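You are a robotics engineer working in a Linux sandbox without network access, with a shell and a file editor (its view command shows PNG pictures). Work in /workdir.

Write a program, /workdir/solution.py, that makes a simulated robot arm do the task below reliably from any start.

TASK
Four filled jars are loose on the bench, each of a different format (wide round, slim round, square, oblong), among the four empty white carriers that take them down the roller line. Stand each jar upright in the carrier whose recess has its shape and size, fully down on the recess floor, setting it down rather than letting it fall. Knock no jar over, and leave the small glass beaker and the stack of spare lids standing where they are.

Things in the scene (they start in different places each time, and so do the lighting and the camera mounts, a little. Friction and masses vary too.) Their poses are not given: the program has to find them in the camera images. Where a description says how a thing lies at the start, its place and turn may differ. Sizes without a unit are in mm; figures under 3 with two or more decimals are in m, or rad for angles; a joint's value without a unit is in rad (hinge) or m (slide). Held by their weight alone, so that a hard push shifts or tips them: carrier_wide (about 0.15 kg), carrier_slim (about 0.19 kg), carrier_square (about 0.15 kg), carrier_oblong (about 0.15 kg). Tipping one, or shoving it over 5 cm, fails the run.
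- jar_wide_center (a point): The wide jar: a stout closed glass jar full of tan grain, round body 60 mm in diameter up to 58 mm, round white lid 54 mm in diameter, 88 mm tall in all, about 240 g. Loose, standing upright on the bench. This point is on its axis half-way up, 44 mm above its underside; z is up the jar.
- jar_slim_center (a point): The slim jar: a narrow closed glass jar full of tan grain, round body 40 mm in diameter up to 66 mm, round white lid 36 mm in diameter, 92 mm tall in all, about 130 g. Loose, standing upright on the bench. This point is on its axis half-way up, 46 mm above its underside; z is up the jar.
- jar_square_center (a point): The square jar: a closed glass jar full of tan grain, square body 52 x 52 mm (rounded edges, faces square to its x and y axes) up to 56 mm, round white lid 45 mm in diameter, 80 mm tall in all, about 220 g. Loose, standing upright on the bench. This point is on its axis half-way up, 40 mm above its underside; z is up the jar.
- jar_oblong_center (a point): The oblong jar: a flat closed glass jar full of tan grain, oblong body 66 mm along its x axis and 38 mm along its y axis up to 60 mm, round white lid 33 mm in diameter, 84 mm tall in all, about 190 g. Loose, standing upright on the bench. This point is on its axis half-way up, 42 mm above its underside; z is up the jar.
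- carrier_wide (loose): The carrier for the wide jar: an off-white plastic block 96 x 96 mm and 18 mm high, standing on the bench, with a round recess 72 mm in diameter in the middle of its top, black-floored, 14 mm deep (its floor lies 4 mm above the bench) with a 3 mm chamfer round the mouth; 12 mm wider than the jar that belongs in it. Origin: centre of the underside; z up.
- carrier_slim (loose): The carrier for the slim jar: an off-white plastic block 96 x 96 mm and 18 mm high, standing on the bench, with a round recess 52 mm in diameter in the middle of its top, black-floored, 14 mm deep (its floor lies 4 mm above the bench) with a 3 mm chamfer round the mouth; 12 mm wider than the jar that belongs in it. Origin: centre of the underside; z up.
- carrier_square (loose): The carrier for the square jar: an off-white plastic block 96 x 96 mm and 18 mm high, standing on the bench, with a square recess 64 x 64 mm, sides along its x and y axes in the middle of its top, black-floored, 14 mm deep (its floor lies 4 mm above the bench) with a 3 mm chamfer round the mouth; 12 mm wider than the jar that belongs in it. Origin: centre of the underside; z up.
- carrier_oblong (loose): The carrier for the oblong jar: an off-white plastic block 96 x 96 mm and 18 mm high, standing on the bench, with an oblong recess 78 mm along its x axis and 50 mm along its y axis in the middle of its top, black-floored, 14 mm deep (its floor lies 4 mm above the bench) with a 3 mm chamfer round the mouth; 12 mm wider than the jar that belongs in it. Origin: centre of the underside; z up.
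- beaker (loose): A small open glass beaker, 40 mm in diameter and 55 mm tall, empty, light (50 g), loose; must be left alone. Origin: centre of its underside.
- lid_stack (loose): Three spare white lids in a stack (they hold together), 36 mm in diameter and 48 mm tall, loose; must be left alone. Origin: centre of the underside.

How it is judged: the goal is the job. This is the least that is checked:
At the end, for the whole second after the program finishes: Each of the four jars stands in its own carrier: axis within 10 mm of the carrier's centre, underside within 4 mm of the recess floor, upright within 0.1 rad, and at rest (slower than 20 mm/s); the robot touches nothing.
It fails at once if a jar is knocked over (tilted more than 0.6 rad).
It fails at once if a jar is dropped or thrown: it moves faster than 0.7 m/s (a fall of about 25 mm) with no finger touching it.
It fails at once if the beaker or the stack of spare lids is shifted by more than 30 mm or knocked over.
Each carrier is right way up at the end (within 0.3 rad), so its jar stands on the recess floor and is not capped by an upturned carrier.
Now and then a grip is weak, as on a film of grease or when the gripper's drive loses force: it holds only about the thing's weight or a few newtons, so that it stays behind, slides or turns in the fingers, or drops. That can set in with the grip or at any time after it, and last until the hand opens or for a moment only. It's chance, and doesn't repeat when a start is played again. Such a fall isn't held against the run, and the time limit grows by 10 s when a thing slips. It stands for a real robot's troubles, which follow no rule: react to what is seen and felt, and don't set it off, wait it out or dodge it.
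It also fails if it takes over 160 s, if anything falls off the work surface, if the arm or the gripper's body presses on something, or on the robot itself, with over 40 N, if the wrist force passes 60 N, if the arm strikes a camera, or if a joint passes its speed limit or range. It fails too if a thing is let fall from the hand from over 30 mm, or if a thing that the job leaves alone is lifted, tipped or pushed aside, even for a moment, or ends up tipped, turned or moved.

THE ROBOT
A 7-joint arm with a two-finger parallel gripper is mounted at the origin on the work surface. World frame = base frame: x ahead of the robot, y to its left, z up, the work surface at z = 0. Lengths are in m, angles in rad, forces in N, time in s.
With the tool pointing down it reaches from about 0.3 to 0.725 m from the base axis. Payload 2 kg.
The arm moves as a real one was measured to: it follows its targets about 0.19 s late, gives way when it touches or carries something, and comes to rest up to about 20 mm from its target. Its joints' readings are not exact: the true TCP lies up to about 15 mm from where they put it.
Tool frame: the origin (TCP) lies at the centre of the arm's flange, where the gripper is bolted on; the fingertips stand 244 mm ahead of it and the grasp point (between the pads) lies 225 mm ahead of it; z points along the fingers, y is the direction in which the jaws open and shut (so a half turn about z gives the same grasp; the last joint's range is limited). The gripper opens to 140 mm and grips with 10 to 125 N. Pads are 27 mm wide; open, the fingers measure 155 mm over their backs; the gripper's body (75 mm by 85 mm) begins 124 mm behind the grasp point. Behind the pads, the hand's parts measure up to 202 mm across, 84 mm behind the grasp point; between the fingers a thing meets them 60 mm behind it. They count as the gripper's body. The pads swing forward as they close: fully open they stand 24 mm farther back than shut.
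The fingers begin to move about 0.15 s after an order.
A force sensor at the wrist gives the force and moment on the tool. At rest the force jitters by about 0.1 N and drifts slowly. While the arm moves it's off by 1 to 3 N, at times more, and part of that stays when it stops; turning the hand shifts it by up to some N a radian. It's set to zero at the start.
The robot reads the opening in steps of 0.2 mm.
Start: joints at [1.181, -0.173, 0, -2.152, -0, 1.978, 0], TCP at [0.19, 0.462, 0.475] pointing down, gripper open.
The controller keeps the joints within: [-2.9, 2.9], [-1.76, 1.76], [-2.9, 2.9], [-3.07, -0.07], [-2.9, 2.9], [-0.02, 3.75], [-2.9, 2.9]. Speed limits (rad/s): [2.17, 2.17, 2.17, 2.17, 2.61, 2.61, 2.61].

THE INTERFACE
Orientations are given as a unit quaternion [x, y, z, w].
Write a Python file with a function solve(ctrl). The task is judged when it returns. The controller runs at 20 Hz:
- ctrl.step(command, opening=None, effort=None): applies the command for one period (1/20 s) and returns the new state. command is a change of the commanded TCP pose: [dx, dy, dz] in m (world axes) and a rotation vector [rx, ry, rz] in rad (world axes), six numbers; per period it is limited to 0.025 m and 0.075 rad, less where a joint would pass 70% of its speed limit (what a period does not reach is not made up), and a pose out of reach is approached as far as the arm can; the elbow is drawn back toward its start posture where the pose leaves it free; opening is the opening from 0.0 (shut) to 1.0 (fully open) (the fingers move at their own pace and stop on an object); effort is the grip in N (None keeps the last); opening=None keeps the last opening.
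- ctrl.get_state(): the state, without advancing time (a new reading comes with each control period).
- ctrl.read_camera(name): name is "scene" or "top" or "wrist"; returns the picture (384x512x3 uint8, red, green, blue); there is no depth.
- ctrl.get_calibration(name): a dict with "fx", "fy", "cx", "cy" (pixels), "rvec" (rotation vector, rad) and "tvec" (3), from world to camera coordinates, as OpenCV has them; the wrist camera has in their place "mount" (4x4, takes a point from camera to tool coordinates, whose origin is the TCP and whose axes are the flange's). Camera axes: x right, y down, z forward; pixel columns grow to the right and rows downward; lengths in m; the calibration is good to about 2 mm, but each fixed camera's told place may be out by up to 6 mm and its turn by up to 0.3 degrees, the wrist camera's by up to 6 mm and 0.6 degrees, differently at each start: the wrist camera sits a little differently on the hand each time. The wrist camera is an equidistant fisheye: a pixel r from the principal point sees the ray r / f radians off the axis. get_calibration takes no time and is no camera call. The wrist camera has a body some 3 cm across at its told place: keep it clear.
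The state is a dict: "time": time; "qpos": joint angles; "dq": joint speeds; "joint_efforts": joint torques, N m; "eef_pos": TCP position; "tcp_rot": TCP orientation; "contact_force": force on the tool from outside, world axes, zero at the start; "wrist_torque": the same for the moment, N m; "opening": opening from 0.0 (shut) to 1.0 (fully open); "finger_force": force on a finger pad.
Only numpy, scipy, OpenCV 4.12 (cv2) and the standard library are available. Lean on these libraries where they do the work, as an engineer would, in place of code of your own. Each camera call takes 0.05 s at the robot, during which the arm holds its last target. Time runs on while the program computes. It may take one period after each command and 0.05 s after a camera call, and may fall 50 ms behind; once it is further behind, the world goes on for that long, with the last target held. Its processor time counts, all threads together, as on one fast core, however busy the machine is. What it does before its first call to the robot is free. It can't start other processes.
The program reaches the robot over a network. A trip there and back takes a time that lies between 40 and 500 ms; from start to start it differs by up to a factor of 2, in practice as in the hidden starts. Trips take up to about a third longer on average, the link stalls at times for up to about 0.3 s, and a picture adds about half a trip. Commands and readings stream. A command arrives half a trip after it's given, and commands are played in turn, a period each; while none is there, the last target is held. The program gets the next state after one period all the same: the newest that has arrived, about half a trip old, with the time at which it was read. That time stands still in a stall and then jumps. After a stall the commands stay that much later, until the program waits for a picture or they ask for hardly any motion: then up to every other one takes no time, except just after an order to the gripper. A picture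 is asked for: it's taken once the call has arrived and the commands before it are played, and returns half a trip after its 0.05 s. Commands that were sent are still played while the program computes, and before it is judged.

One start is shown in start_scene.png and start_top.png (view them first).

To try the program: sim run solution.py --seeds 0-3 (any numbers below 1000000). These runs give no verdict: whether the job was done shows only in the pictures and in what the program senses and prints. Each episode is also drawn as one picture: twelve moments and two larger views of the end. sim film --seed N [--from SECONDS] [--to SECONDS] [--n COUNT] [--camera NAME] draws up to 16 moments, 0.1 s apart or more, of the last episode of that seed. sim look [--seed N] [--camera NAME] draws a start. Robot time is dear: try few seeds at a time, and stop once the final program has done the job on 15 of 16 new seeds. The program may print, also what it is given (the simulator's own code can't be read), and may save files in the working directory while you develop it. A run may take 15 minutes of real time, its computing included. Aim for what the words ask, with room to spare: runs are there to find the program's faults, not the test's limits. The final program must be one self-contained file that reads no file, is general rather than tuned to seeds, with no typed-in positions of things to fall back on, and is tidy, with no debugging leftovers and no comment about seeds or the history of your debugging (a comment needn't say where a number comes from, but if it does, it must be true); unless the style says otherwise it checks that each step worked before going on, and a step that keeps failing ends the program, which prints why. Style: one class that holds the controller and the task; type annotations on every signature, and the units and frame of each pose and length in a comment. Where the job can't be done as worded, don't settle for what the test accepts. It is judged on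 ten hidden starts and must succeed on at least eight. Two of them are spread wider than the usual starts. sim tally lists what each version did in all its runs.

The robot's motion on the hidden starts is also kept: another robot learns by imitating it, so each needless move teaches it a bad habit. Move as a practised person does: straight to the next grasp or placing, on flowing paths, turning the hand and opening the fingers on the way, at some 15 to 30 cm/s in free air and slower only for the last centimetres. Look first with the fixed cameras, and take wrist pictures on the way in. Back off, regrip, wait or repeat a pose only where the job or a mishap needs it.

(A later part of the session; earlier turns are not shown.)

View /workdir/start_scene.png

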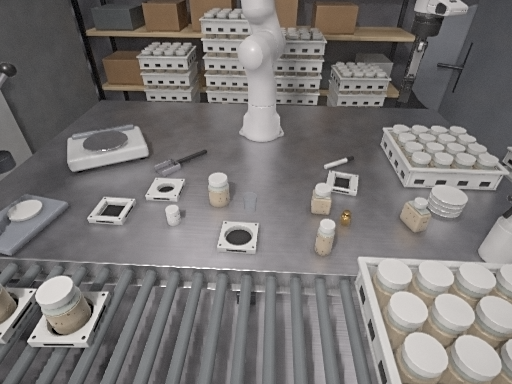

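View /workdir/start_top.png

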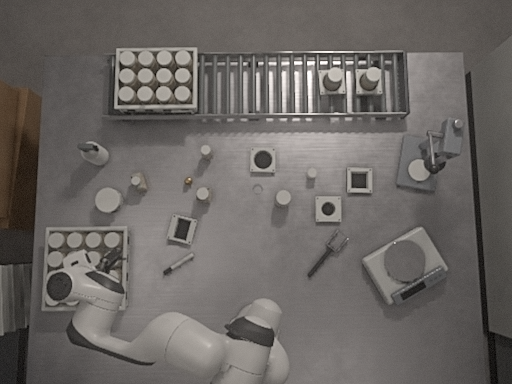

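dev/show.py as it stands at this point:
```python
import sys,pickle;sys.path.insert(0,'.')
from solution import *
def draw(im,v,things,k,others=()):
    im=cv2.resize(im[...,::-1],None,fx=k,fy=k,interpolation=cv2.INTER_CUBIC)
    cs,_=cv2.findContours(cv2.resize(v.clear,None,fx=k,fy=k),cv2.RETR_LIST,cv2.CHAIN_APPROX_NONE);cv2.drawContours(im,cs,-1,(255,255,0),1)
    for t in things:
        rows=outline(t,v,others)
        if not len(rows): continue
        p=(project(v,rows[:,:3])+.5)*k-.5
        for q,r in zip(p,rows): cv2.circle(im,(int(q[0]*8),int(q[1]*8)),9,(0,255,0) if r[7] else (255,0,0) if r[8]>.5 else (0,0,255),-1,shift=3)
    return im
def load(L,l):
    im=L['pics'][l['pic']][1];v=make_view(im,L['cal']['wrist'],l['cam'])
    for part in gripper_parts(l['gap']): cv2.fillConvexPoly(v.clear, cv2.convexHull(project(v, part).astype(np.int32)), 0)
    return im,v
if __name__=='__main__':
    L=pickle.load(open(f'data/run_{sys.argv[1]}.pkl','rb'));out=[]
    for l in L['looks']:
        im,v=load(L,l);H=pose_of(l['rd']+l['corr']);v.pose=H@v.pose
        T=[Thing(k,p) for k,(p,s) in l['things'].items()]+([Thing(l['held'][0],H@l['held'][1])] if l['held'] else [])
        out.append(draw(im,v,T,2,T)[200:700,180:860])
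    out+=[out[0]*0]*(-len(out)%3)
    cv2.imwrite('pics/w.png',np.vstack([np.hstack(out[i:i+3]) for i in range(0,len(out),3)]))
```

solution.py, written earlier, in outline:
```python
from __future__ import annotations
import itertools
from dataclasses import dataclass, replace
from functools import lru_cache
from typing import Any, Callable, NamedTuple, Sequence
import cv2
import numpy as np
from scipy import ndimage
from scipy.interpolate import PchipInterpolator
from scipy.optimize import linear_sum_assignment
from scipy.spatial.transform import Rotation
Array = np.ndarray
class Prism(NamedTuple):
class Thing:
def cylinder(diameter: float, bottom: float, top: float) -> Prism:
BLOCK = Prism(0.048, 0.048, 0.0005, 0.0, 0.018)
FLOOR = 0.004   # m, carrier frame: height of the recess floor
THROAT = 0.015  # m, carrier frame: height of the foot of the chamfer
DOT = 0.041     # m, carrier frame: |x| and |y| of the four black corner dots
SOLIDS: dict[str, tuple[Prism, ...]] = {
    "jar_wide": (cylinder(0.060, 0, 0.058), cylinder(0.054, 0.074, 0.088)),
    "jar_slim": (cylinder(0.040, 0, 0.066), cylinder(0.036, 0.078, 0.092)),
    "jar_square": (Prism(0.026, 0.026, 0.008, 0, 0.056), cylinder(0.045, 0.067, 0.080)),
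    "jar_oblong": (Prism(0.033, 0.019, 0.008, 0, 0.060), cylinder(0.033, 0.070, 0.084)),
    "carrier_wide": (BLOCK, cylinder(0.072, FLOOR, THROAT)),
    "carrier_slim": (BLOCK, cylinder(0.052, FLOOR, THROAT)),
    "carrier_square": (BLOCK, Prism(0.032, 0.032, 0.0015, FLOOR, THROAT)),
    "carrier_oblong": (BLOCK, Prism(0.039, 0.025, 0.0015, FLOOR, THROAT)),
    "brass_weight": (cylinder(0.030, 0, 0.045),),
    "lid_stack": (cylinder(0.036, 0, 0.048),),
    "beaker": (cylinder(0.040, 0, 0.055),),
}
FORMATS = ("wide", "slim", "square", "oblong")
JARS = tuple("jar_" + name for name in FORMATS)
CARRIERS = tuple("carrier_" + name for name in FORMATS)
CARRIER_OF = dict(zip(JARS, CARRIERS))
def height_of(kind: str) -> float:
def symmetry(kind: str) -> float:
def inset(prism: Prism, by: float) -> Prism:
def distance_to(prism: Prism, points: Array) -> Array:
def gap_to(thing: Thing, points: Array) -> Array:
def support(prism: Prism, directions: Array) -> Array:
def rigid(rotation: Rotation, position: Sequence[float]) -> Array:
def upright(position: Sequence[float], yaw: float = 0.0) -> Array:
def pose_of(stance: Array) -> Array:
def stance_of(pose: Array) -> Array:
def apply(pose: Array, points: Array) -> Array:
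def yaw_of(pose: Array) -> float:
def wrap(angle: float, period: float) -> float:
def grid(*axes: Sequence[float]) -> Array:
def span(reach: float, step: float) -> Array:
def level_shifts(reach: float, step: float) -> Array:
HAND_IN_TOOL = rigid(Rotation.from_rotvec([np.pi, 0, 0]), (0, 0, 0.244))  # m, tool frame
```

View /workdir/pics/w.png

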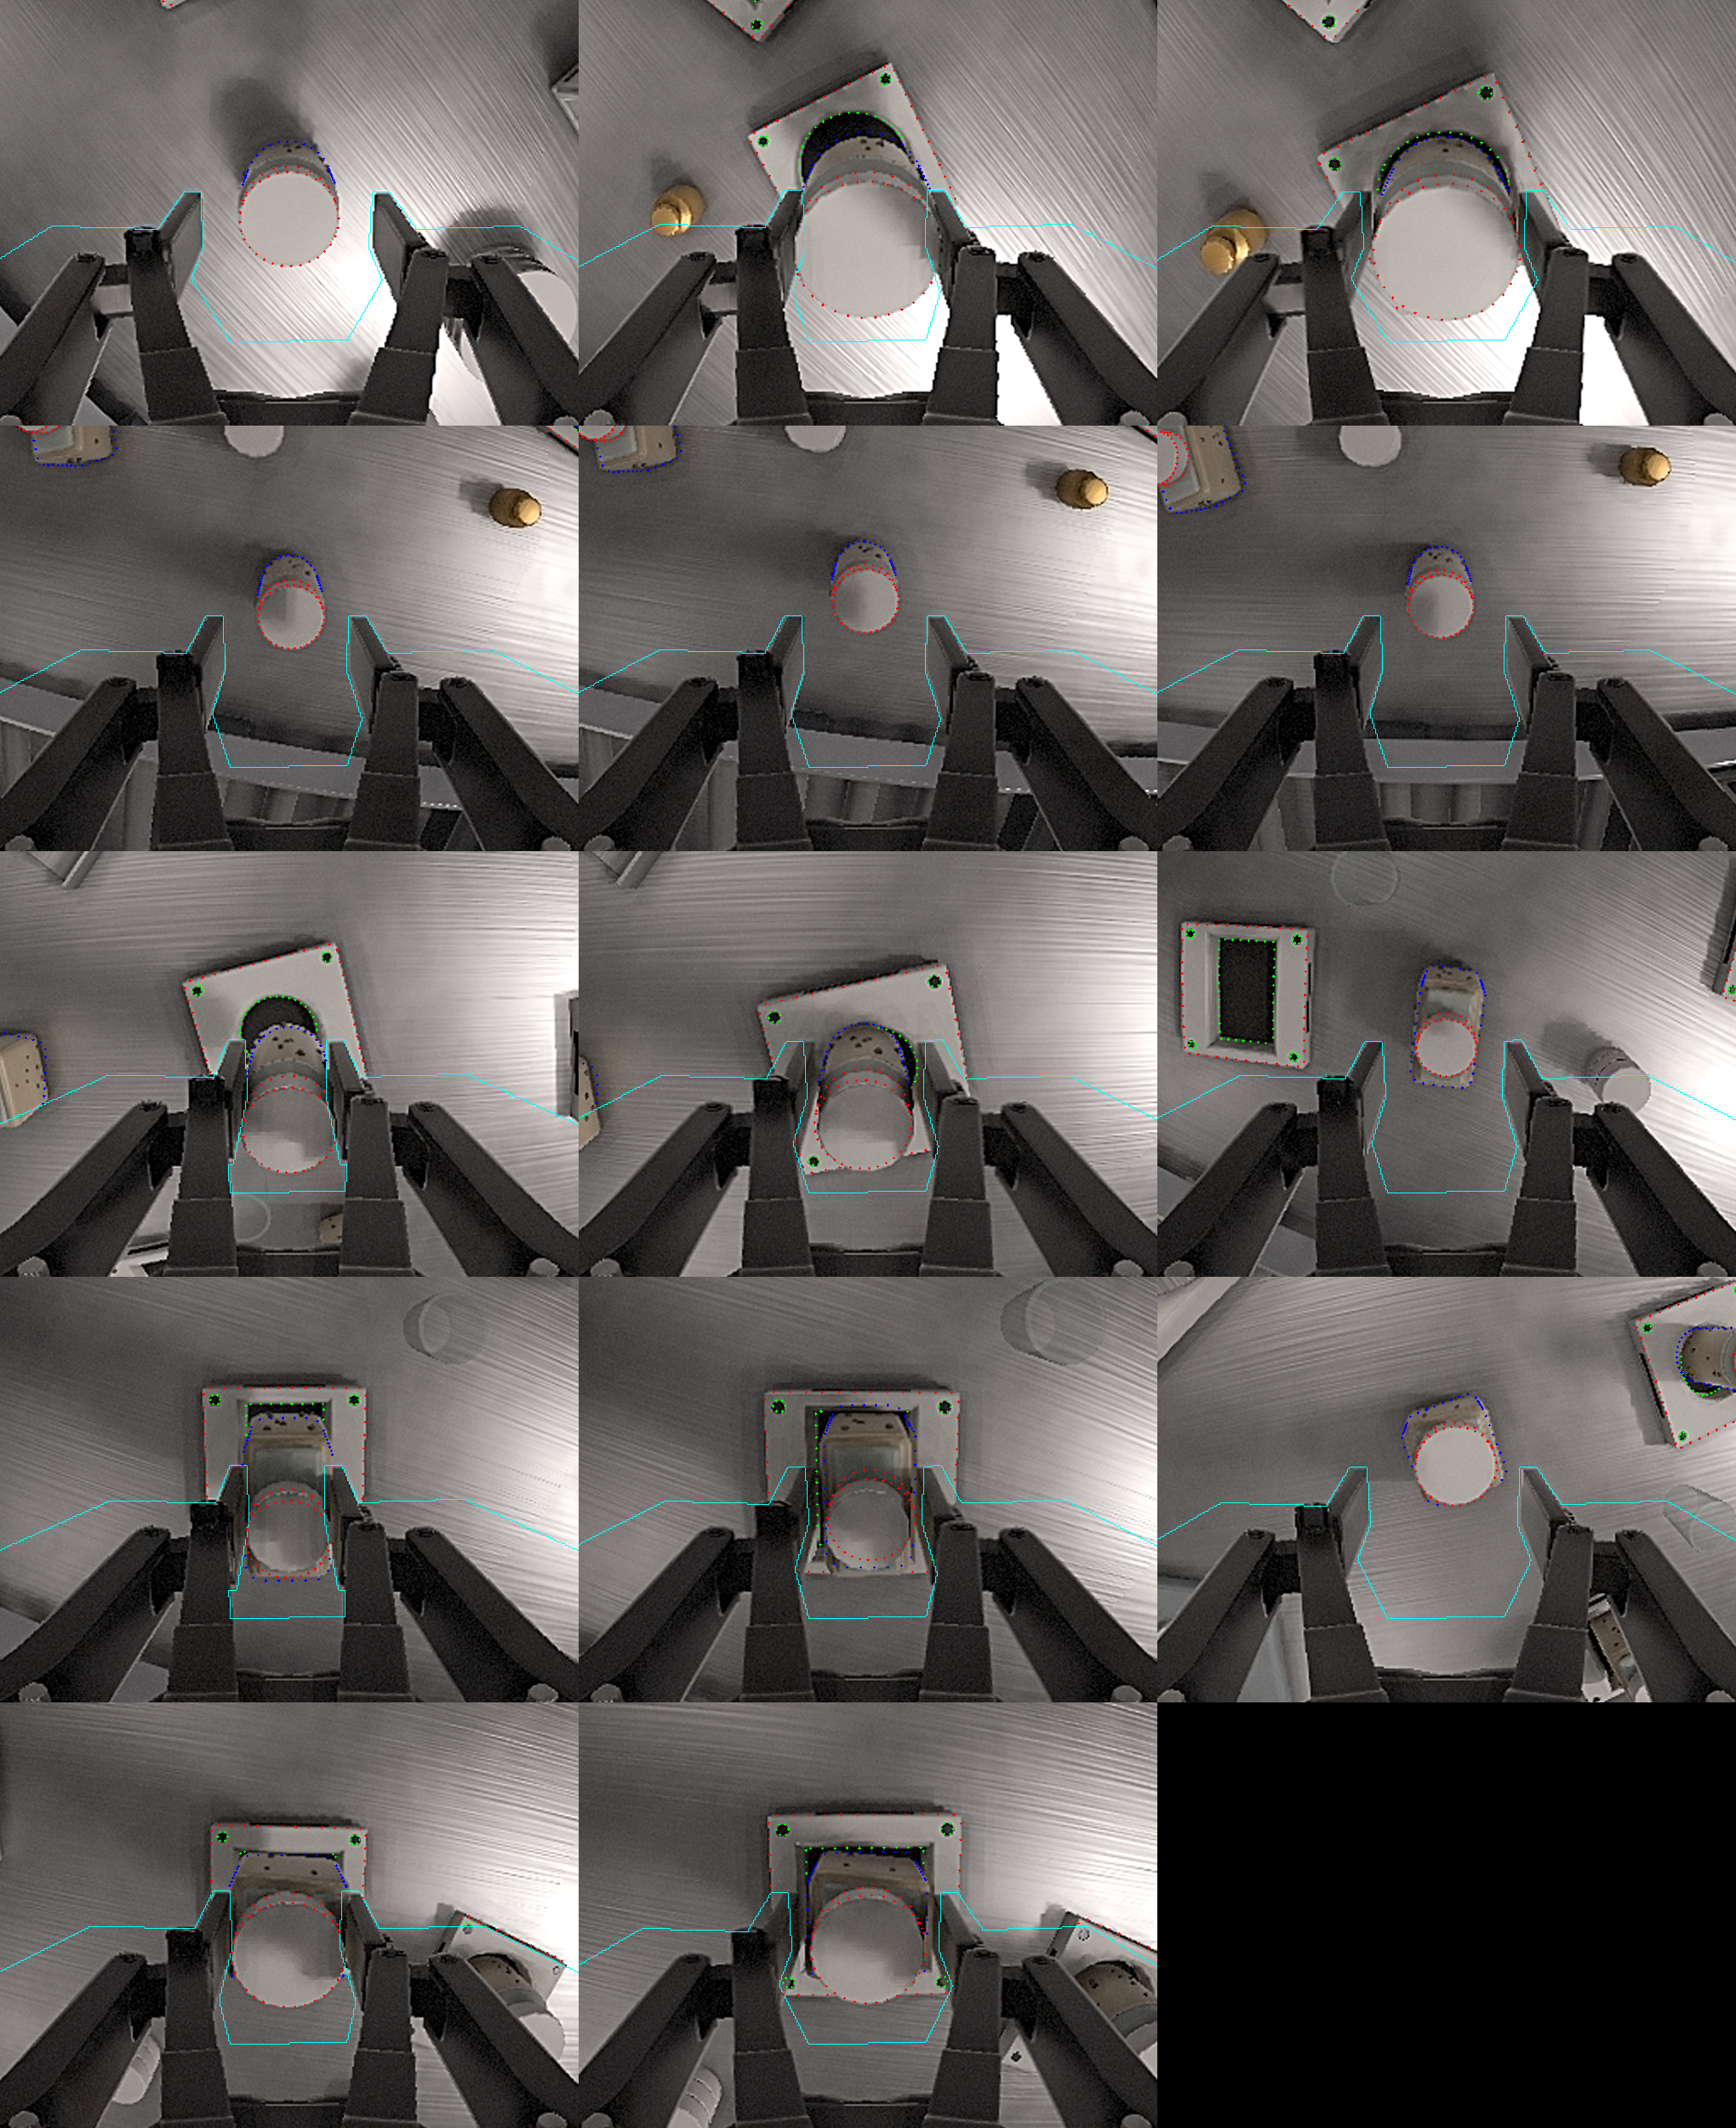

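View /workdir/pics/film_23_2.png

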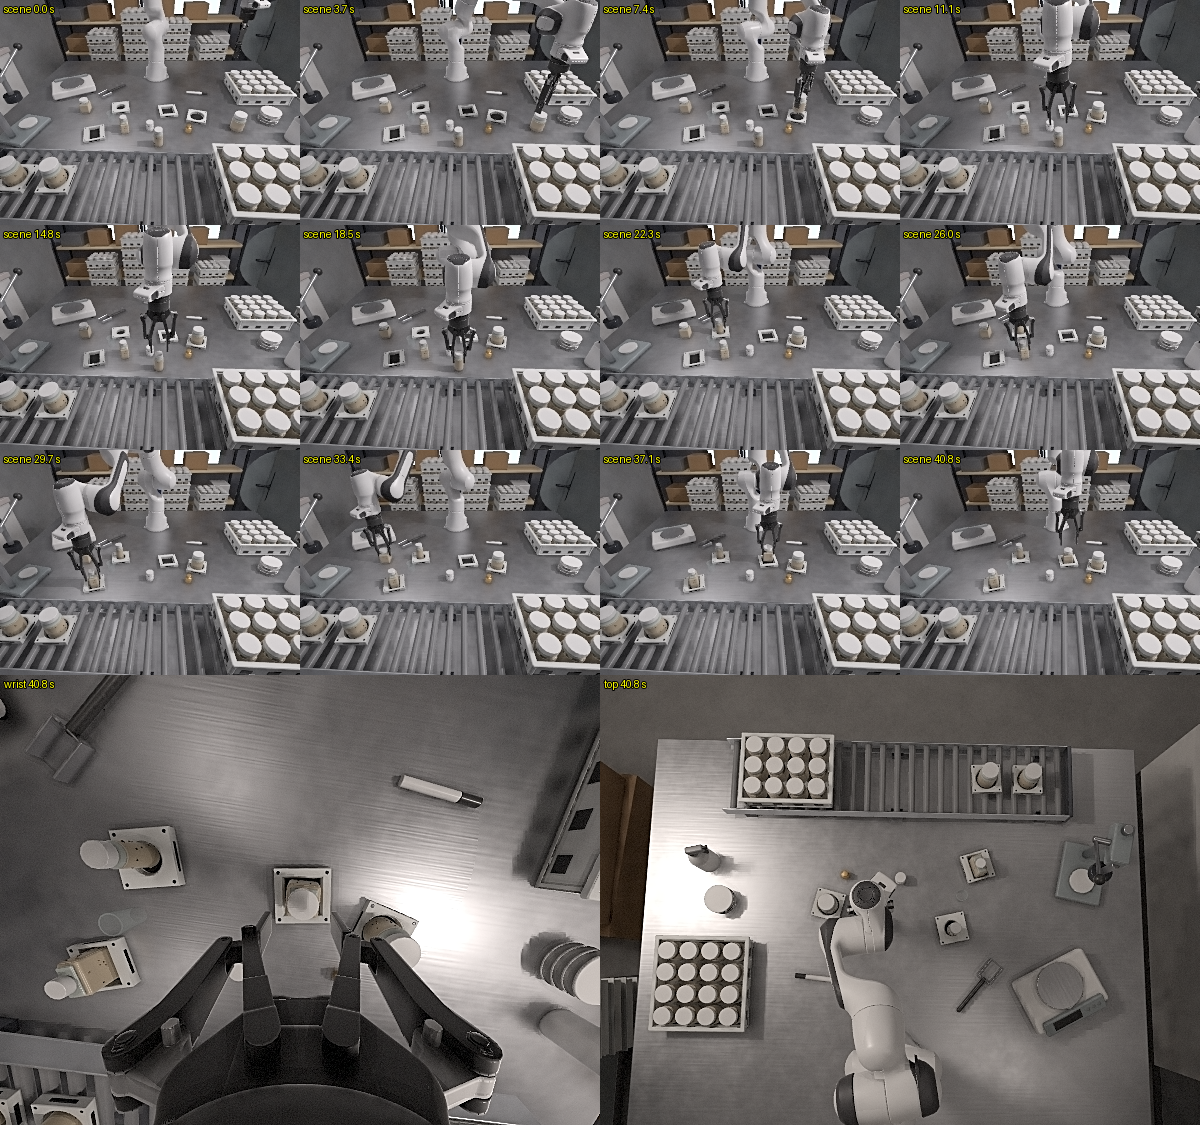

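```bash
cd /workdir; cat > dev/a1.py <<'E'
import sys,pickle;sys.path.insert(0,'dev')
from show import *
np.set_printoptions(precision=1,suppress=True,linewidth=200,floatmode='fixed')
k=np.array([1e3]*3+[57.3]*3)
for s in sys.argv[1:]:
    L=pickle.load(open(f'data/run_{s}.pkl','rb'));S=L['steps'];print('seed',s)
    t=np.array([x['time'] for x in S]);cmd=np.array([x['cmd'] for x in S]);rd=np.array([x['rd'] for x in S]);pi=[p[3] for p in L['pics']]
    for i,x in enumerate(S):
        if 'goal' in x:
            j=max(p for p in pi if p<=i);g=x['goal'];b=np.arctan2(g[1],g[0]);Rm=np.array([[np.cos(b),np.sin(b)],[-np.sin(b),np.cos(b)]])
            e=np.array([Rm@(cmd[m-7]-rd[m])[:2] for m in range(j+2,i+5,3)])*1e3
            m=np.array([Rm@(rd[m]+x['corr']-g)[:2] for m in range(j+2,i+5,3)])*1e3
            print('H' if x['held'] else '-','r%.2f'%np.hypot(*g[:2]),'droopR',e[:,0],'T',e[:,1]);print('         missR ',m[:,0],'T',m[:,1])
    for a,b in zip(L['looks'],L['looks'][1:]):
        if b['tag']=='release': print('dcorr',(b['corr']-a['corr'])*k)
L=pickle.load(open(f'data/run_2.pkl','rb'));print([(round(x['time'],1),round(x['finger_force']),round(x['opening']*140,1)) for x in L['steps'] if 33<x['time']<38][::3])
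E
python3 dev/a1.py 0 1 2
python3 - <<'E'
import sys,pickle;sys.path.insert(0,'dev')
from show import *
L=pickle.load(open('data/run_2.pkl','rb'));out=[]
for i in (6,7,8,9,11,12):
    l=L['looks'][i];im,v=load(L,l)
    w=np.clip((v.warmth-np.median(v.warmth))*600+60,0,255).astype(np.uint8)
    g=np.clip(np.hypot(v.slopes[...,0],v.slopes[...,1])*200,0,255).astype(np.uint8)
    out.append(np.vstack([cv2.resize(a[130:310,200:320],None,fx=3,fy=3,interpolation=cv2.INTER_CUBIC) for a in (im[...,::-1],np.dstack([w]*3),np.dstack([g]*3))]))
cv2.imwrite('pics/z.png',np.hstack(out))
E
```

View /workdir/pics/z.png

```text
seed 0
- r0.51 droopR [3.2 1.4 0.5 3.2 3.9 2.7 3.7 4.7] T [-1.1 -0.9 -2.1 -2.1 -2.0 -1.7 -0.5  0.2]
         missR  [-4.2 -2.3 -0.2 -1.4 -1.7 -0.8 -1.4 -1.7] T [ 6.8  6.6  4.9  2.4  0.9 -0.5 -2.1 -2.9]
H r0.43 droopR [7.7 6.6 5.1 7.2 8.1 6.4 6.9 7.4 6.8] T [-3.4 -3.4 -2.1 -0.2  0.5 -0.5 -0.8 -0.5 -0.2]
         missR  [-4.4 -3.4 -1.8 -2.3 -2.2 -0.3 -0.3 -0.1  0.4] T [ 8.2  8.0  4.0 -0.8 -3.0 -2.7 -1.8 -1.0 -0.6]
- r0.58 droopR [3.5 3.4 4.7 4.3 4.2 4.5 4.2 2.6 3.2 4.1] T [ 2.2  1.6 -1.6 -3.2 -3.6 -3.5 -3.3 -3.0 -2.2 -2.0]
         missR  [-1.3 -1.1 -2.8 -1.9 -1.3 -1.1 -0.1  1.6  1.2  0.4] T [ 5.1  5.6  6.0  6.0  5.5  3.8  1.9  0.3 -1.3 -1.8]
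H r0.62 droopR [10.4  8.7  7.3 10.3 11.8 11.2 10.0 10.3  9.8  9.5  8.1] T [-3.6 -2.4 -1.9 -1.5 -1.1 -1.1 -1.0 -0.6 -0.5 -0.1  0.4]
         missR  [-14.2 -12.5  -7.7  -5.1  -4.1  -2.4  -0.1   0.7   1.6   1.7   2.8] T [ 6.6  5.5  2.4 -0.5 -1.7 -1.9 -1.7 -1.4 -1.1 -1.0 -1.2]
- r0.71 droopR [1.3 0.9 4.2 5.3 3.2 2.8 3.4] T [-3.3 -2.6 -1.2  0.1  0.5  0.0 -0.2]
         missR  [-2.2 -1.7 -4.1 -4.5 -2.2 -0.7  0.3] T [ 5.5  4.8  1.3 -2.0 -3.1 -2.7 -1.6]
H r0.55 droopR [6.0 4.6 3.3 5.0 6.3 5.8 5.1] T [2.5 1.7 1.3 1.3 1.6 1.9 1.5]
         missR  [-1.8 -0.4  0.2 -0.7 -1.8 -1.6 -0.7] T [-1.5 -0.9  0.1  0.6  0.4 -0.0  0.1]
- r0.62 droopR [3.4 3.7 4.8 4.1 3.7 4.3 4.5] T [ 0.8  1.1 -0.2 -0.4  0.3  0.9  1.0]
         missR  [-0.1 -0.3 -2.4 -1.6 -0.8 -0.7 -0.5] T [ 3.4  2.9  2.3  1.5  0.4 -0.7 -1.3]
H r0.70 droopR [ 7.0  5.6  8.2 11.5 11.1  9.2  8.0  9.0  9.5  8.8  7.5  7.3] T [-4.3 -3.6 -3.7 -3.5 -3.0 -3.1 -2.9 -2.5 -2.2 -1.8 -1.4 -1.1]
         missR  [-11.1  -9.7  -9.0  -8.1  -6.0  -2.6   0.8   1.3   1.1   1.3   2.1   2.1] T [ 7.2  6.7  4.0  1.2 -0.4 -1.0 -1.3 -1.4 -1.4 -1.4 -1.4 -1.3]
dcorr [-1.5 -1.6 -1.7 -0.0 -0.1 -0.2]
dcorr [-0.1 -2.3 -0.0 -0.1  0.1  0.2]
dcorr [-1.6  1.4  0.1 -0.1 -0.4 -0.6]
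dcorr [-1.6 -2.6  0.7 -0.2 -0.2  0.1]
seed 1
- r0.47 droopR [ 4.0  2.4 -0.3  4.1  6.2  6.5  4.1  3.8  5.2] T [-0.1  0.7  2.0  1.8  2.2  0.8 -0.8 -0.9 -0.2]
         missR  [-15.2 -13.5  -9.2  -5.8  -4.6  -3.9  -0.6   1.1   0.7] T [19.2 18.3 11.7  3.2 -0.9 -1.2  0.2  1.0  0.6]
H r0.61 droopR [8.1 7.5 6.2 7.0 7.9 7.9 8.0 7.5 6.3 6.2 5.6] T [ 1.9  2.0  0.3 -0.7 -1.8 -2.5 -2.4 -2.7 -2.8 -2.6 -2.8]
         missR  [-6.9 -6.2 -3.9 -1.9 -1.4 -0.9 -0.7  0.2  1.6  1.9  2.3] T [6.6 6.3 5.1 3.7 3.7 3.4 2.3 1.7 0.9 0.1 0.0]
- r0.43 droopR [1.6 1.0 0.8 2.1 3.1 3.7 3.9] T [-5.0 -4.6 -3.6 -2.7 -1.7 -0.8 -0.1]
         missR  [ 0.8  1.2  0.4 -1.0 -2.1 -2.9 -2.7] T [ 4.8  4.4  2.5 -0.2 -2.2 -3.5 -3.9]
H r0.52 droopR [11.7  9.3  6.2  8.6 10.5  9.5  7.9  8.1  7.2] T [-2.8 -2.1 -1.8 -2.7 -2.8 -2.3 -2.3 -2.4 -2.2]
         missR  [-15.4 -12.8  -6.0  -2.5  -1.9  -0.1   1.8   2.1   3.0] T [ 0.2 -0.3 -0.2  0.4  0.5  0.2  0.0 -0.0 -0.3]
- r0.62 droopR [3.4 3.3 6.5 5.8 3.9 3.9] T [-2.4 -1.1  0.4  0.8  0.3 -0.5]
         missR  [-4.7 -4.5 -6.3 -4.0 -1.1  0.5] T [ 2.6  1.4 -1.1 -2.6 -2.0 -0.6]
H r0.70 droopR [8.8 7.4 5.2 5.5 4.6 4.4 3.5 2.7] T [ 3.0  2.7  1.0 -0.6 -1.4 -1.7 -2.4 -3.5]
         missR  [-5.4 -3.9 -1.1  0.9  2.5  2.7  3.1  3.2] T [0.3 0.5 1.7 3.2 4.0 3.7 3.3 3.2]
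- r0.68 droopR [5.9 6.0 6.7 7.5 8.4 9.0 6.8 4.6 4.0] T [-4.0 -3.5 -2.0 -0.8 -0.0  0.5  0.4  0.1  0.3]
         missR  [-11.3 -11.4  -8.6  -5.3  -4.0  -2.9   0.5   3.6   4.8] T [ 2.0  1.7  0.2 -1.9 -3.1 -3.3 -2.5 -1.3 -0.6]
H r0.51 droopR [4.6 3.9 2.9 3.8 4.7 4.6 4.0 4.0] T [2.7 2.0 1.4 1.4 1.7 2.3 2.2 2.0]
         missR  [-2.1 -1.4 -0.6 -0.5 -1.1 -1.1 -0.3  0.1] T [-1.7 -1.1 -0.1  0.6  0.4 -0.2 -0.4 -0.3]
dcorr [-0.9  2.7 -1.6 -0.2 -0.2  0.2]
dcorr [-0.8 -1.1 -0.6 -0.0  0.1  0.1]
dcorr [-1.2  2.6 -0.7 -0.1 -0.5  0.0]
dcorr [-0.0  0.8 -0.7 -0.1 -0.2 -0.0]
seed 2
- r0.69 droopR [6.3 5.8 6.0 5.8 4.8 3.3 3.3 3.5] T [ 1.8  1.7  0.5 -0.6 -1.1 -1.0 -0.8 -0.9]
         missR  [-6.4 -5.8 -4.0 -1.4  0.8  3.0  3.2  2.6] T [-0.8 -0.9  0.6  2.0  2.7  2.4  1.5  0.8]
H r0.54 droopR [3.7 2.1 1.5 4.6 6.1 4.8 5.3 5.5 6.0] T [-3.0 -3.1 -3.4 -2.3 -1.3 -1.4 -1.4 -1.6 -1.0]
         missR  [-3.1 -1.6 -0.6 -2.5 -3.7 -2.5 -2.1 -1.1 -1.1] T [ 5.6  5.6  4.0  1.0 -1.1 -1.9 -2.0 -1.2 -1.1]
- r0.68 droopR [1.8 1.4 1.4 1.9 2.3 2.9 3.3] T [ 2.5  2.0  0.3 -1.0 -1.0 -0.5 -0.5]
         missR  [ 3.4  3.8  1.7  0.2 -0.7 -1.8 -2.0] T [0.2 0.5 1.9 3.3 3.1 2.0 0.9]
H r0.68 droopR [ 1.8  1.4  1.4  1.9  2.3  2.9  3.3  3.2  2.5  2.1  2.1  2.1 -1.0 -4.4 -4.9 -0.4  3.3  3.4] T [ 2.5  2.0  0.3 -1.0 -1.0 -0.5 -0.5 -1.0 -1.3 -1.7 -1.8 -1.7 -1.7 -2.4 -2.5 -2.5 -2.1 -2.1]
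         missR  [ 1.6  2.1 -0.0 -1.5 -2.5 -3.5 -3.7 -3.3 -2.5 -2.1 -2.1 -2.1  1.0  4.4  4.9  0.1 -5.2 -6.7] T [0.7 1.1 2.4 3.9 3.7 2.6 1.5 1.2 1.3 1.7 1.8 1.7 1.7 2.4 2.5 1.9 0.7 0.0]
- r0.67 droopR [-4.3 -3.8  0.3  1.5  1.9  2.8  3.4] T [-2.1 -2.0 -1.9 -2.1 -2.0 -1.9 -2.0]
         missR  [ 4.3  3.8 -1.3 -4.1 -5.4 -5.6 -4.6] T [ 1.3  1.2  1.1  0.7  0.3 -0.0 -0.1]
H r0.45 droopR [5.4 5.2 3.9 4.9 5.8 4.5 4.0 3.4 3.6 3.2] T [-3.7 -3.8 -4.2 -3.6 -2.7 -2.3 -1.5 -1.8 -1.4 -0.6]
         missR  [ 0.4  0.5  0.4 -0.6 -1.3 -0.3  0.5  1.6  1.4  1.5] T [ 7.1  7.0  5.1  2.1 -0.4 -1.9 -3.0 -2.2 -2.0 -2.0]
- r0.60 droopR [1.5 1.4 2.9 5.2 5.1 5.4 4.3 3.3 3.9] T [2.1 2.2 1.4 1.7 2.2 2.5 2.5 2.3 2.2]
         missR  [ 0.4  0.7 -1.4 -3.7 -3.7 -3.5 -1.1  0.9  1.0] T [-1.2 -1.1 -0.4 -0.3 -0.4 -0.7 -0.6 -0.3  0.0]
H r0.68 droopR [7.2 6.3 7.1 8.0 7.4 7.7 7.4] T [4.1 4.0 3.1 3.1 2.9 2.7 2.6]
         missR  [-2.6 -1.5 -3.1 -2.7 -1.6 -1.3 -0.1] T [-0.5 -0.4 -0.5 -0.2  0.4  0.6  0.7]
- r0.58 droopR [-0.3 -0.6 -0.4  2.1  3.8  3.5  3.9  5.1  5.6  3.9  4.0  4.7] T [ 4.1  3.6  0.3 -1.8 -2.0 -1.7 -1.5 -1.9 -2.4 -2.4 -2.0 -1.7]
         missR  [ 3.7  3.9  1.9 -1.9 -4.2 -4.3 -3.9 -3.7 -3.0 -0.5  0.4  0.4] T [-2.4 -2.0  1.6  4.7  5.3  4.3  2.4  1.3  0.9  0.6 -0.0 -0.6]
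H r0.44 droopR [6.8 5.8 4.3 5.8 7.5 7.3 5.3 5.8 6.2] T [-2.7 -2.6 -1.6 -1.6 -1.8 -1.5 -1.7 -1.9 -2.0]
         missR  [-12.2 -11.1  -5.9  -2.8  -2.6  -1.4   1.0   1.2   1.2] T [-0.0  0.1 -0.3 -0.5 -0.4 -0.5 -0.2  0.1  0.3]
dcorr [-2.3 -1.6 -0.8 -0.1  0.0 -0.4]
dcorr [-2.3  0.3 -1.6 -0.1  0.1 -0.1]
dcorr [-0.7  1.5 -2.1  0.1  0.5 -0.1]
dcorr [-0.5  0.0 -5.4 -0.2  0.2 -0.5]
[(33.0, 0, 70.0), (33.2, 0, 67.7), (33.4, 9, 53.8), (33.5, 39, 51.8), (33.6, 39, 51.8), (33.8, 39, 51.8), (34.0, 39, 51.8), (34.1, 39, 51.8), (34.2, 39, 51.8), (34.4, 39, 51.8), (34.6, 39, 51.8), (34.7, 39, 51.8), (34.9, 39, 51.8), (35.0, 39, 51.8), (35.1, 39, 51.8), (35.3, 39, 51.8), (35.5, 39, 51.8), (35.6, 39, 51.8), (35.8, 39, 51.8), (35.9, 39, 51.8), (36.1, 39, 51.8), (36.5, 39, 51.8), (36.6, 39, 51.8), (36.8, 39, 51.8), (36.9, 39, 51.8), (37.0, 39, 51.8), (37.2, 39, 51.8), (37.4, 39, 51.8), (37.5, 41, 51.8), (37.7, 39, 51.8)]
```

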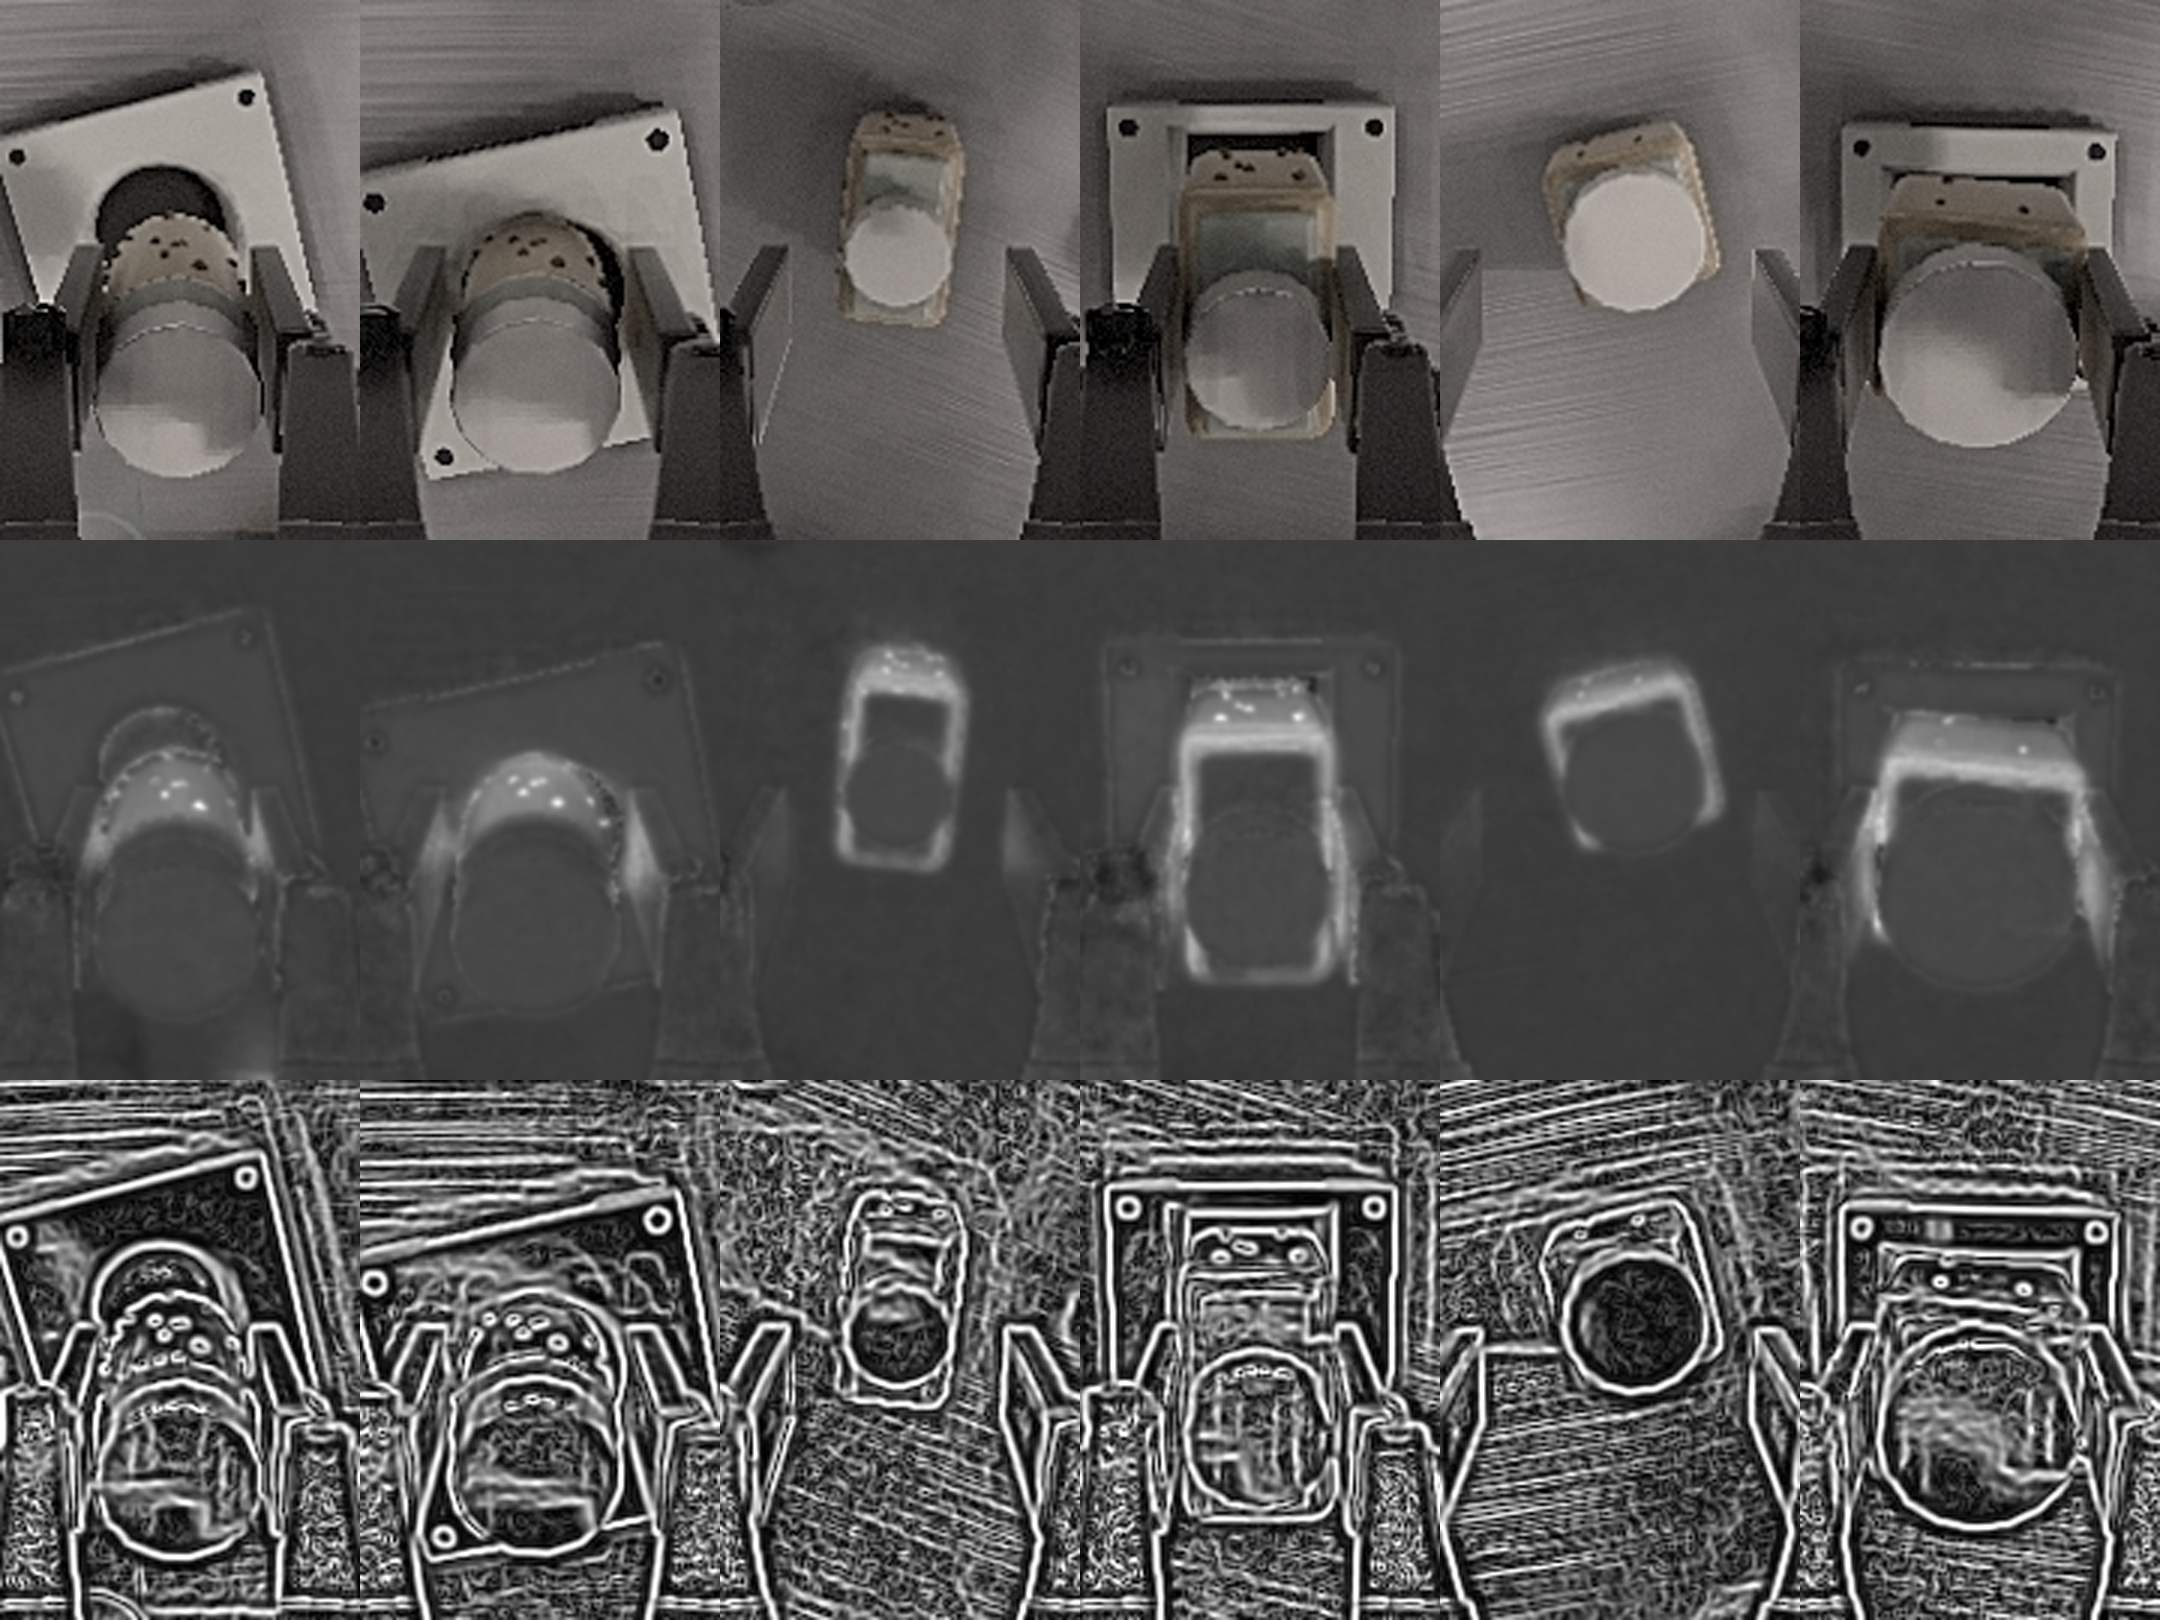

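```bash
cd /workdir; export OMP_NUM_THREADS=1; cat > dev/t6.py <<'E'
import sys,pickle;sys.path.insert(0,'dev')
from show import *
import solution as S
PP=dict(ins=.0045,sz=-.001,rins=.001,rz=-.002,corner=.008,tcorner=.005,icorner=.002,foot=.003,fill=.003,tan=0.)
def jo(kind,eye):
    body, lid = SOLIDS[kind];box=symmetry(kind)>0
    grain, lid = inset(body,PP['tan'])._replace(bottom=PP['foot'], top=body.top - PP['fill']), inset(lid, 0.0004)
    if box: grain=grain._replace(corner=PP['corner'])
    foot = rim(grain, grain.bottom, TAN, 32)
    sides = [foot[faces(foot, eye)], flanks(grain, eye, TAN, 7)]
    if box:
        sh=rim(grain._replace(corner=PP['tcorner']), grain.top, TAN, 40);sides.append(sh[~faces(sh,eye)])
        g=rim(inset(body,PP['ins'])._replace(corner=PP['icorner']),body.top+PP['sz'],TAN,40)*(1,1,1,-1,-1,-1,1,1,1)
        steep=eye[2]>1.5*np.hypot(*eye[:2])
        sides.append(g if steep else g[~faces(g,eye)])
    else:
        g=rim(inset(body,PP['rins']),body.top+PP['rz'],TAN,32)*(1,1,1,-1,-1,-1,1,1,1);sides.append(g[~faces(g,eye)])
    sides=np.vstack(sides);skirt = rim(lid, lid.bottom, STEP, 24)
    return np.vstack([sides[~covers(lid, sides[:, :3], eye)], skirt[faces(skirt, eye)],flanks(lid, eye, STEP, 2), rim(lid, lid.top, LID, 32)])
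F=[];W=[]
def fx(d,n):
    c=d['cal'][n];return make_view(d[n],c,np.linalg.inv(rigid(Rotation.from_rotvec(c['rvec']),c['tvec'])))
def survey(d):
    top,scene=fx(d,'top'),fx(d,'scene');C=find_carriers(top);rows=np.vstack([outline(c,scene) for c in C])
    scene,_=register(scene, rows, level_shifts(0.03, 0.003), rows[:, :3].mean(axis=0),(0.004, 0.004, 0.002, 0.003, 0.003, 0.005))
    return top,scene,C,find_jars(top,scene,C)
if __name__=='__main__':
  S.jar_outline=jo
  for s in range(18):
    top,sc,C,J=survey(pickle.load(open(f'data/start_{s}.pkl','rb')));F+=[([top,sc],t,J) for t in J]
  for s in range(3):
    L=pickle.load(open(f'data/run_{s}.pkl','rb'))
    for l in L['looks']:
        im,v=load(L,l);H=pose_of(l['rd']+l['corr']);v.pose=H@v.pose
        T=[Thing(k,p) for k,(p,s) in l['things'].items() if k in JARS]+([Thing(l['held'][0],H@l['held'][1])] if l['held'] else [])
        for t in T:
            if len(outline(t,v,T))>60:
                t=fit(turned(t,.2),[v],level_shifts(.004,.001),T,(.003,.003,.003,0,0,.1))
                if t.score>.3:W.append(([v],t,T))
  print(len(W))
  def ev(X,k):
    X=[x for x in X if k in('foot','fill','tan') or (symmetry(x[1].kind)==0)==(k in('rins','rz'))]
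    return np.mean([fit([t],vs,NO_SHIFT,J,(.003,.003,.002*(len(vs)==1),0,0,.1)).score for vs,t,J in X])
  for it in range(2):
    for k in PP:
        st=.002 if k in('sz','rz','fill','foot','corner','tcorner') else .001 if k!='tan' else .0005
        vals=PP[k]+st*np.arange(-2,3);r=[]
        if 'corner' in k: vals=np.maximum(vals,.0005)
        for x in vals: PP[k]=x;r.append((ev(F,k),ev(W,k)))
        r=np.array(r);PP[k]=round(float(vals[r.sum(1).argmax()]),4);print(k,PP[k],r.T.round(3).tolist())
  print(PP)
  out=[]
  for vs,t,J in W:
      pass
E
python3 dev/t6.py
cat > dev/a2.py <<'E'
import sys,pickle;sys.path.insert(0,'dev')
from show import *
np.set_printoptions(precision=1,suppress=True,linewidth=200,floatmode='fixed')
for age in (0,.03,.05,.08,.11):
  D=[]
  for s in sys.argv[1:]:
    L=pickle.load(open(f'data/run_{s}.pkl','rb'));S=L['steps']
    def corr(l):
        _,_,st,n=L['pics'][l['pic']];r=stance_of(rigid(Rotation.from_quat(st['tcp_rot']),st['eef_pos'])@HAND_IN_TOOL)
        d={x['time']:x['rd'] for x in S[n-6:n]};d[st['time']]=r
        return l['rd']+l['corr']-PchipInterpolator(list(d),list(d.values()))(st['time']-age)
    D+=[(corr(b)-corr(a))[:3]*1e3 for a,b in zip(L['looks'],L['looks'][1:]) if b['tag']=='release']
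  print(age,np.mean(D,0),np.std(D,0))
E
python3 dev/a2.py 0 1 2
```

```text
73
ins 0.0065 [[0.425, 0.443, 0.46, 0.477, 0.492], [0.409, 0.475, 0.525, 0.547, 0.544]]
sz 0.001 [[0.479, 0.485, 0.492, 0.496, 0.498], [0.506, 0.526, 0.544, 0.554, 0.539]]
rins 0.003 [[0.481, 0.488, 0.496, 0.507, 0.524], [0.467, 0.499, 0.515, 0.518, 0.513]]
rz -0.002 [[0.507, 0.516, 0.524, 0.529, 0.532], [0.517, 0.517, 0.513, 0.505, 0.489]]
corner 0.012 [[0.491, 0.492, 0.496, 0.498, 0.499], [0.556, 0.557, 0.554, 0.554, 0.556]]
tcorner 0.007 [[0.494, 0.499, 0.499, 0.5, 0.499], [0.546, 0.553, 0.556, 0.558, 0.554]]
icorner 0.004 [[0.499, 0.499, 0.5, 0.502, 0.504], [0.552, 0.552, 0.558, 0.557, 0.557]]
foot 0.001 [[0.518, 0.517, 0.514, 0.509, 0.504], [0.533, 0.536, 0.533, 0.525, 0.517]]
fill 0.003 [[0.513, 0.515, 0.517, 0.519, 0.52], [0.532, 0.536, 0.536, 0.532, 0.528]]
tan -0.001 [[0.525, 0.521, 0.517, 0.511, 0.506], [0.539, 0.541, 0.536, 0.524, 0.51]]
ins 0.0055 [[0.486, 0.502, 0.516, 0.528, 0.536], [0.573, 0.591, 0.558, 0.517, 0.489]]
sz 0.003 [[0.489, 0.496, 0.502, 0.506, 0.505], [0.537, 0.566, 0.591, 0.587, 0.556]]
rins 0.005 [[0.505, 0.516, 0.533, 0.553, 0.564], [0.529, 0.53, 0.523, 0.506, 0.496]]
rz -0.004 [[0.553, 0.561, 0.564, 0.564, 0.561], [0.505, 0.501, 0.496, 0.488, 0.481]]
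corner 0.012 [[0.5, 0.503, 0.506, 0.506, 0.506], [0.59, 0.587, 0.587, 0.584, 0.582]]
tcorner 0.009 [[0.502, 0.503, 0.506, 0.506, 0.505], [0.578, 0.582, 0.587, 0.589, 0.586]]
icorner 0.004 [[0.502, 0.504, 0.506, 0.507, 0.509], [0.586, 0.589, 0.589, 0.585, 0.579]]
foot 0.003 [[0.53, 0.533, 0.533, 0.531, 0.528], [0.522, 0.532, 0.541, 0.546, 0.544]]
fill 0.005 [[0.527, 0.529, 0.531, 0.533, 0.535], [0.536, 0.543, 0.546, 0.544, 0.54]]
tan -0.0015 [[0.539, 0.537, 0.533, 0.529, 0.524], [0.538, 0.544, 0.544, 0.538, 0.527]]
{'ins': 0.0055, 'sz': 0.003, 'rins': 0.005, 'rz': -0.004, 'corner': 0.012, 'tcorner': 0.009, 'icorner': 0.004, 'foot': 0.003, 'fill': 0.005, 'tan': -0.0015}
0 [-2.3  0.2 -7.2] [1.2 2.1 1.8]
0.03 [-1.9  0.1 -5.1] [1.0 1.9 1.7]
0.05 [-1.6  0.1 -3.6] [0.9 1.8 1.6]
0.08 [-1.1  0.0 -1.2] [0.7 1.8 1.5]
0.11 [-0.6 -0.1  1.3] [0.7 1.8 1.5]
```

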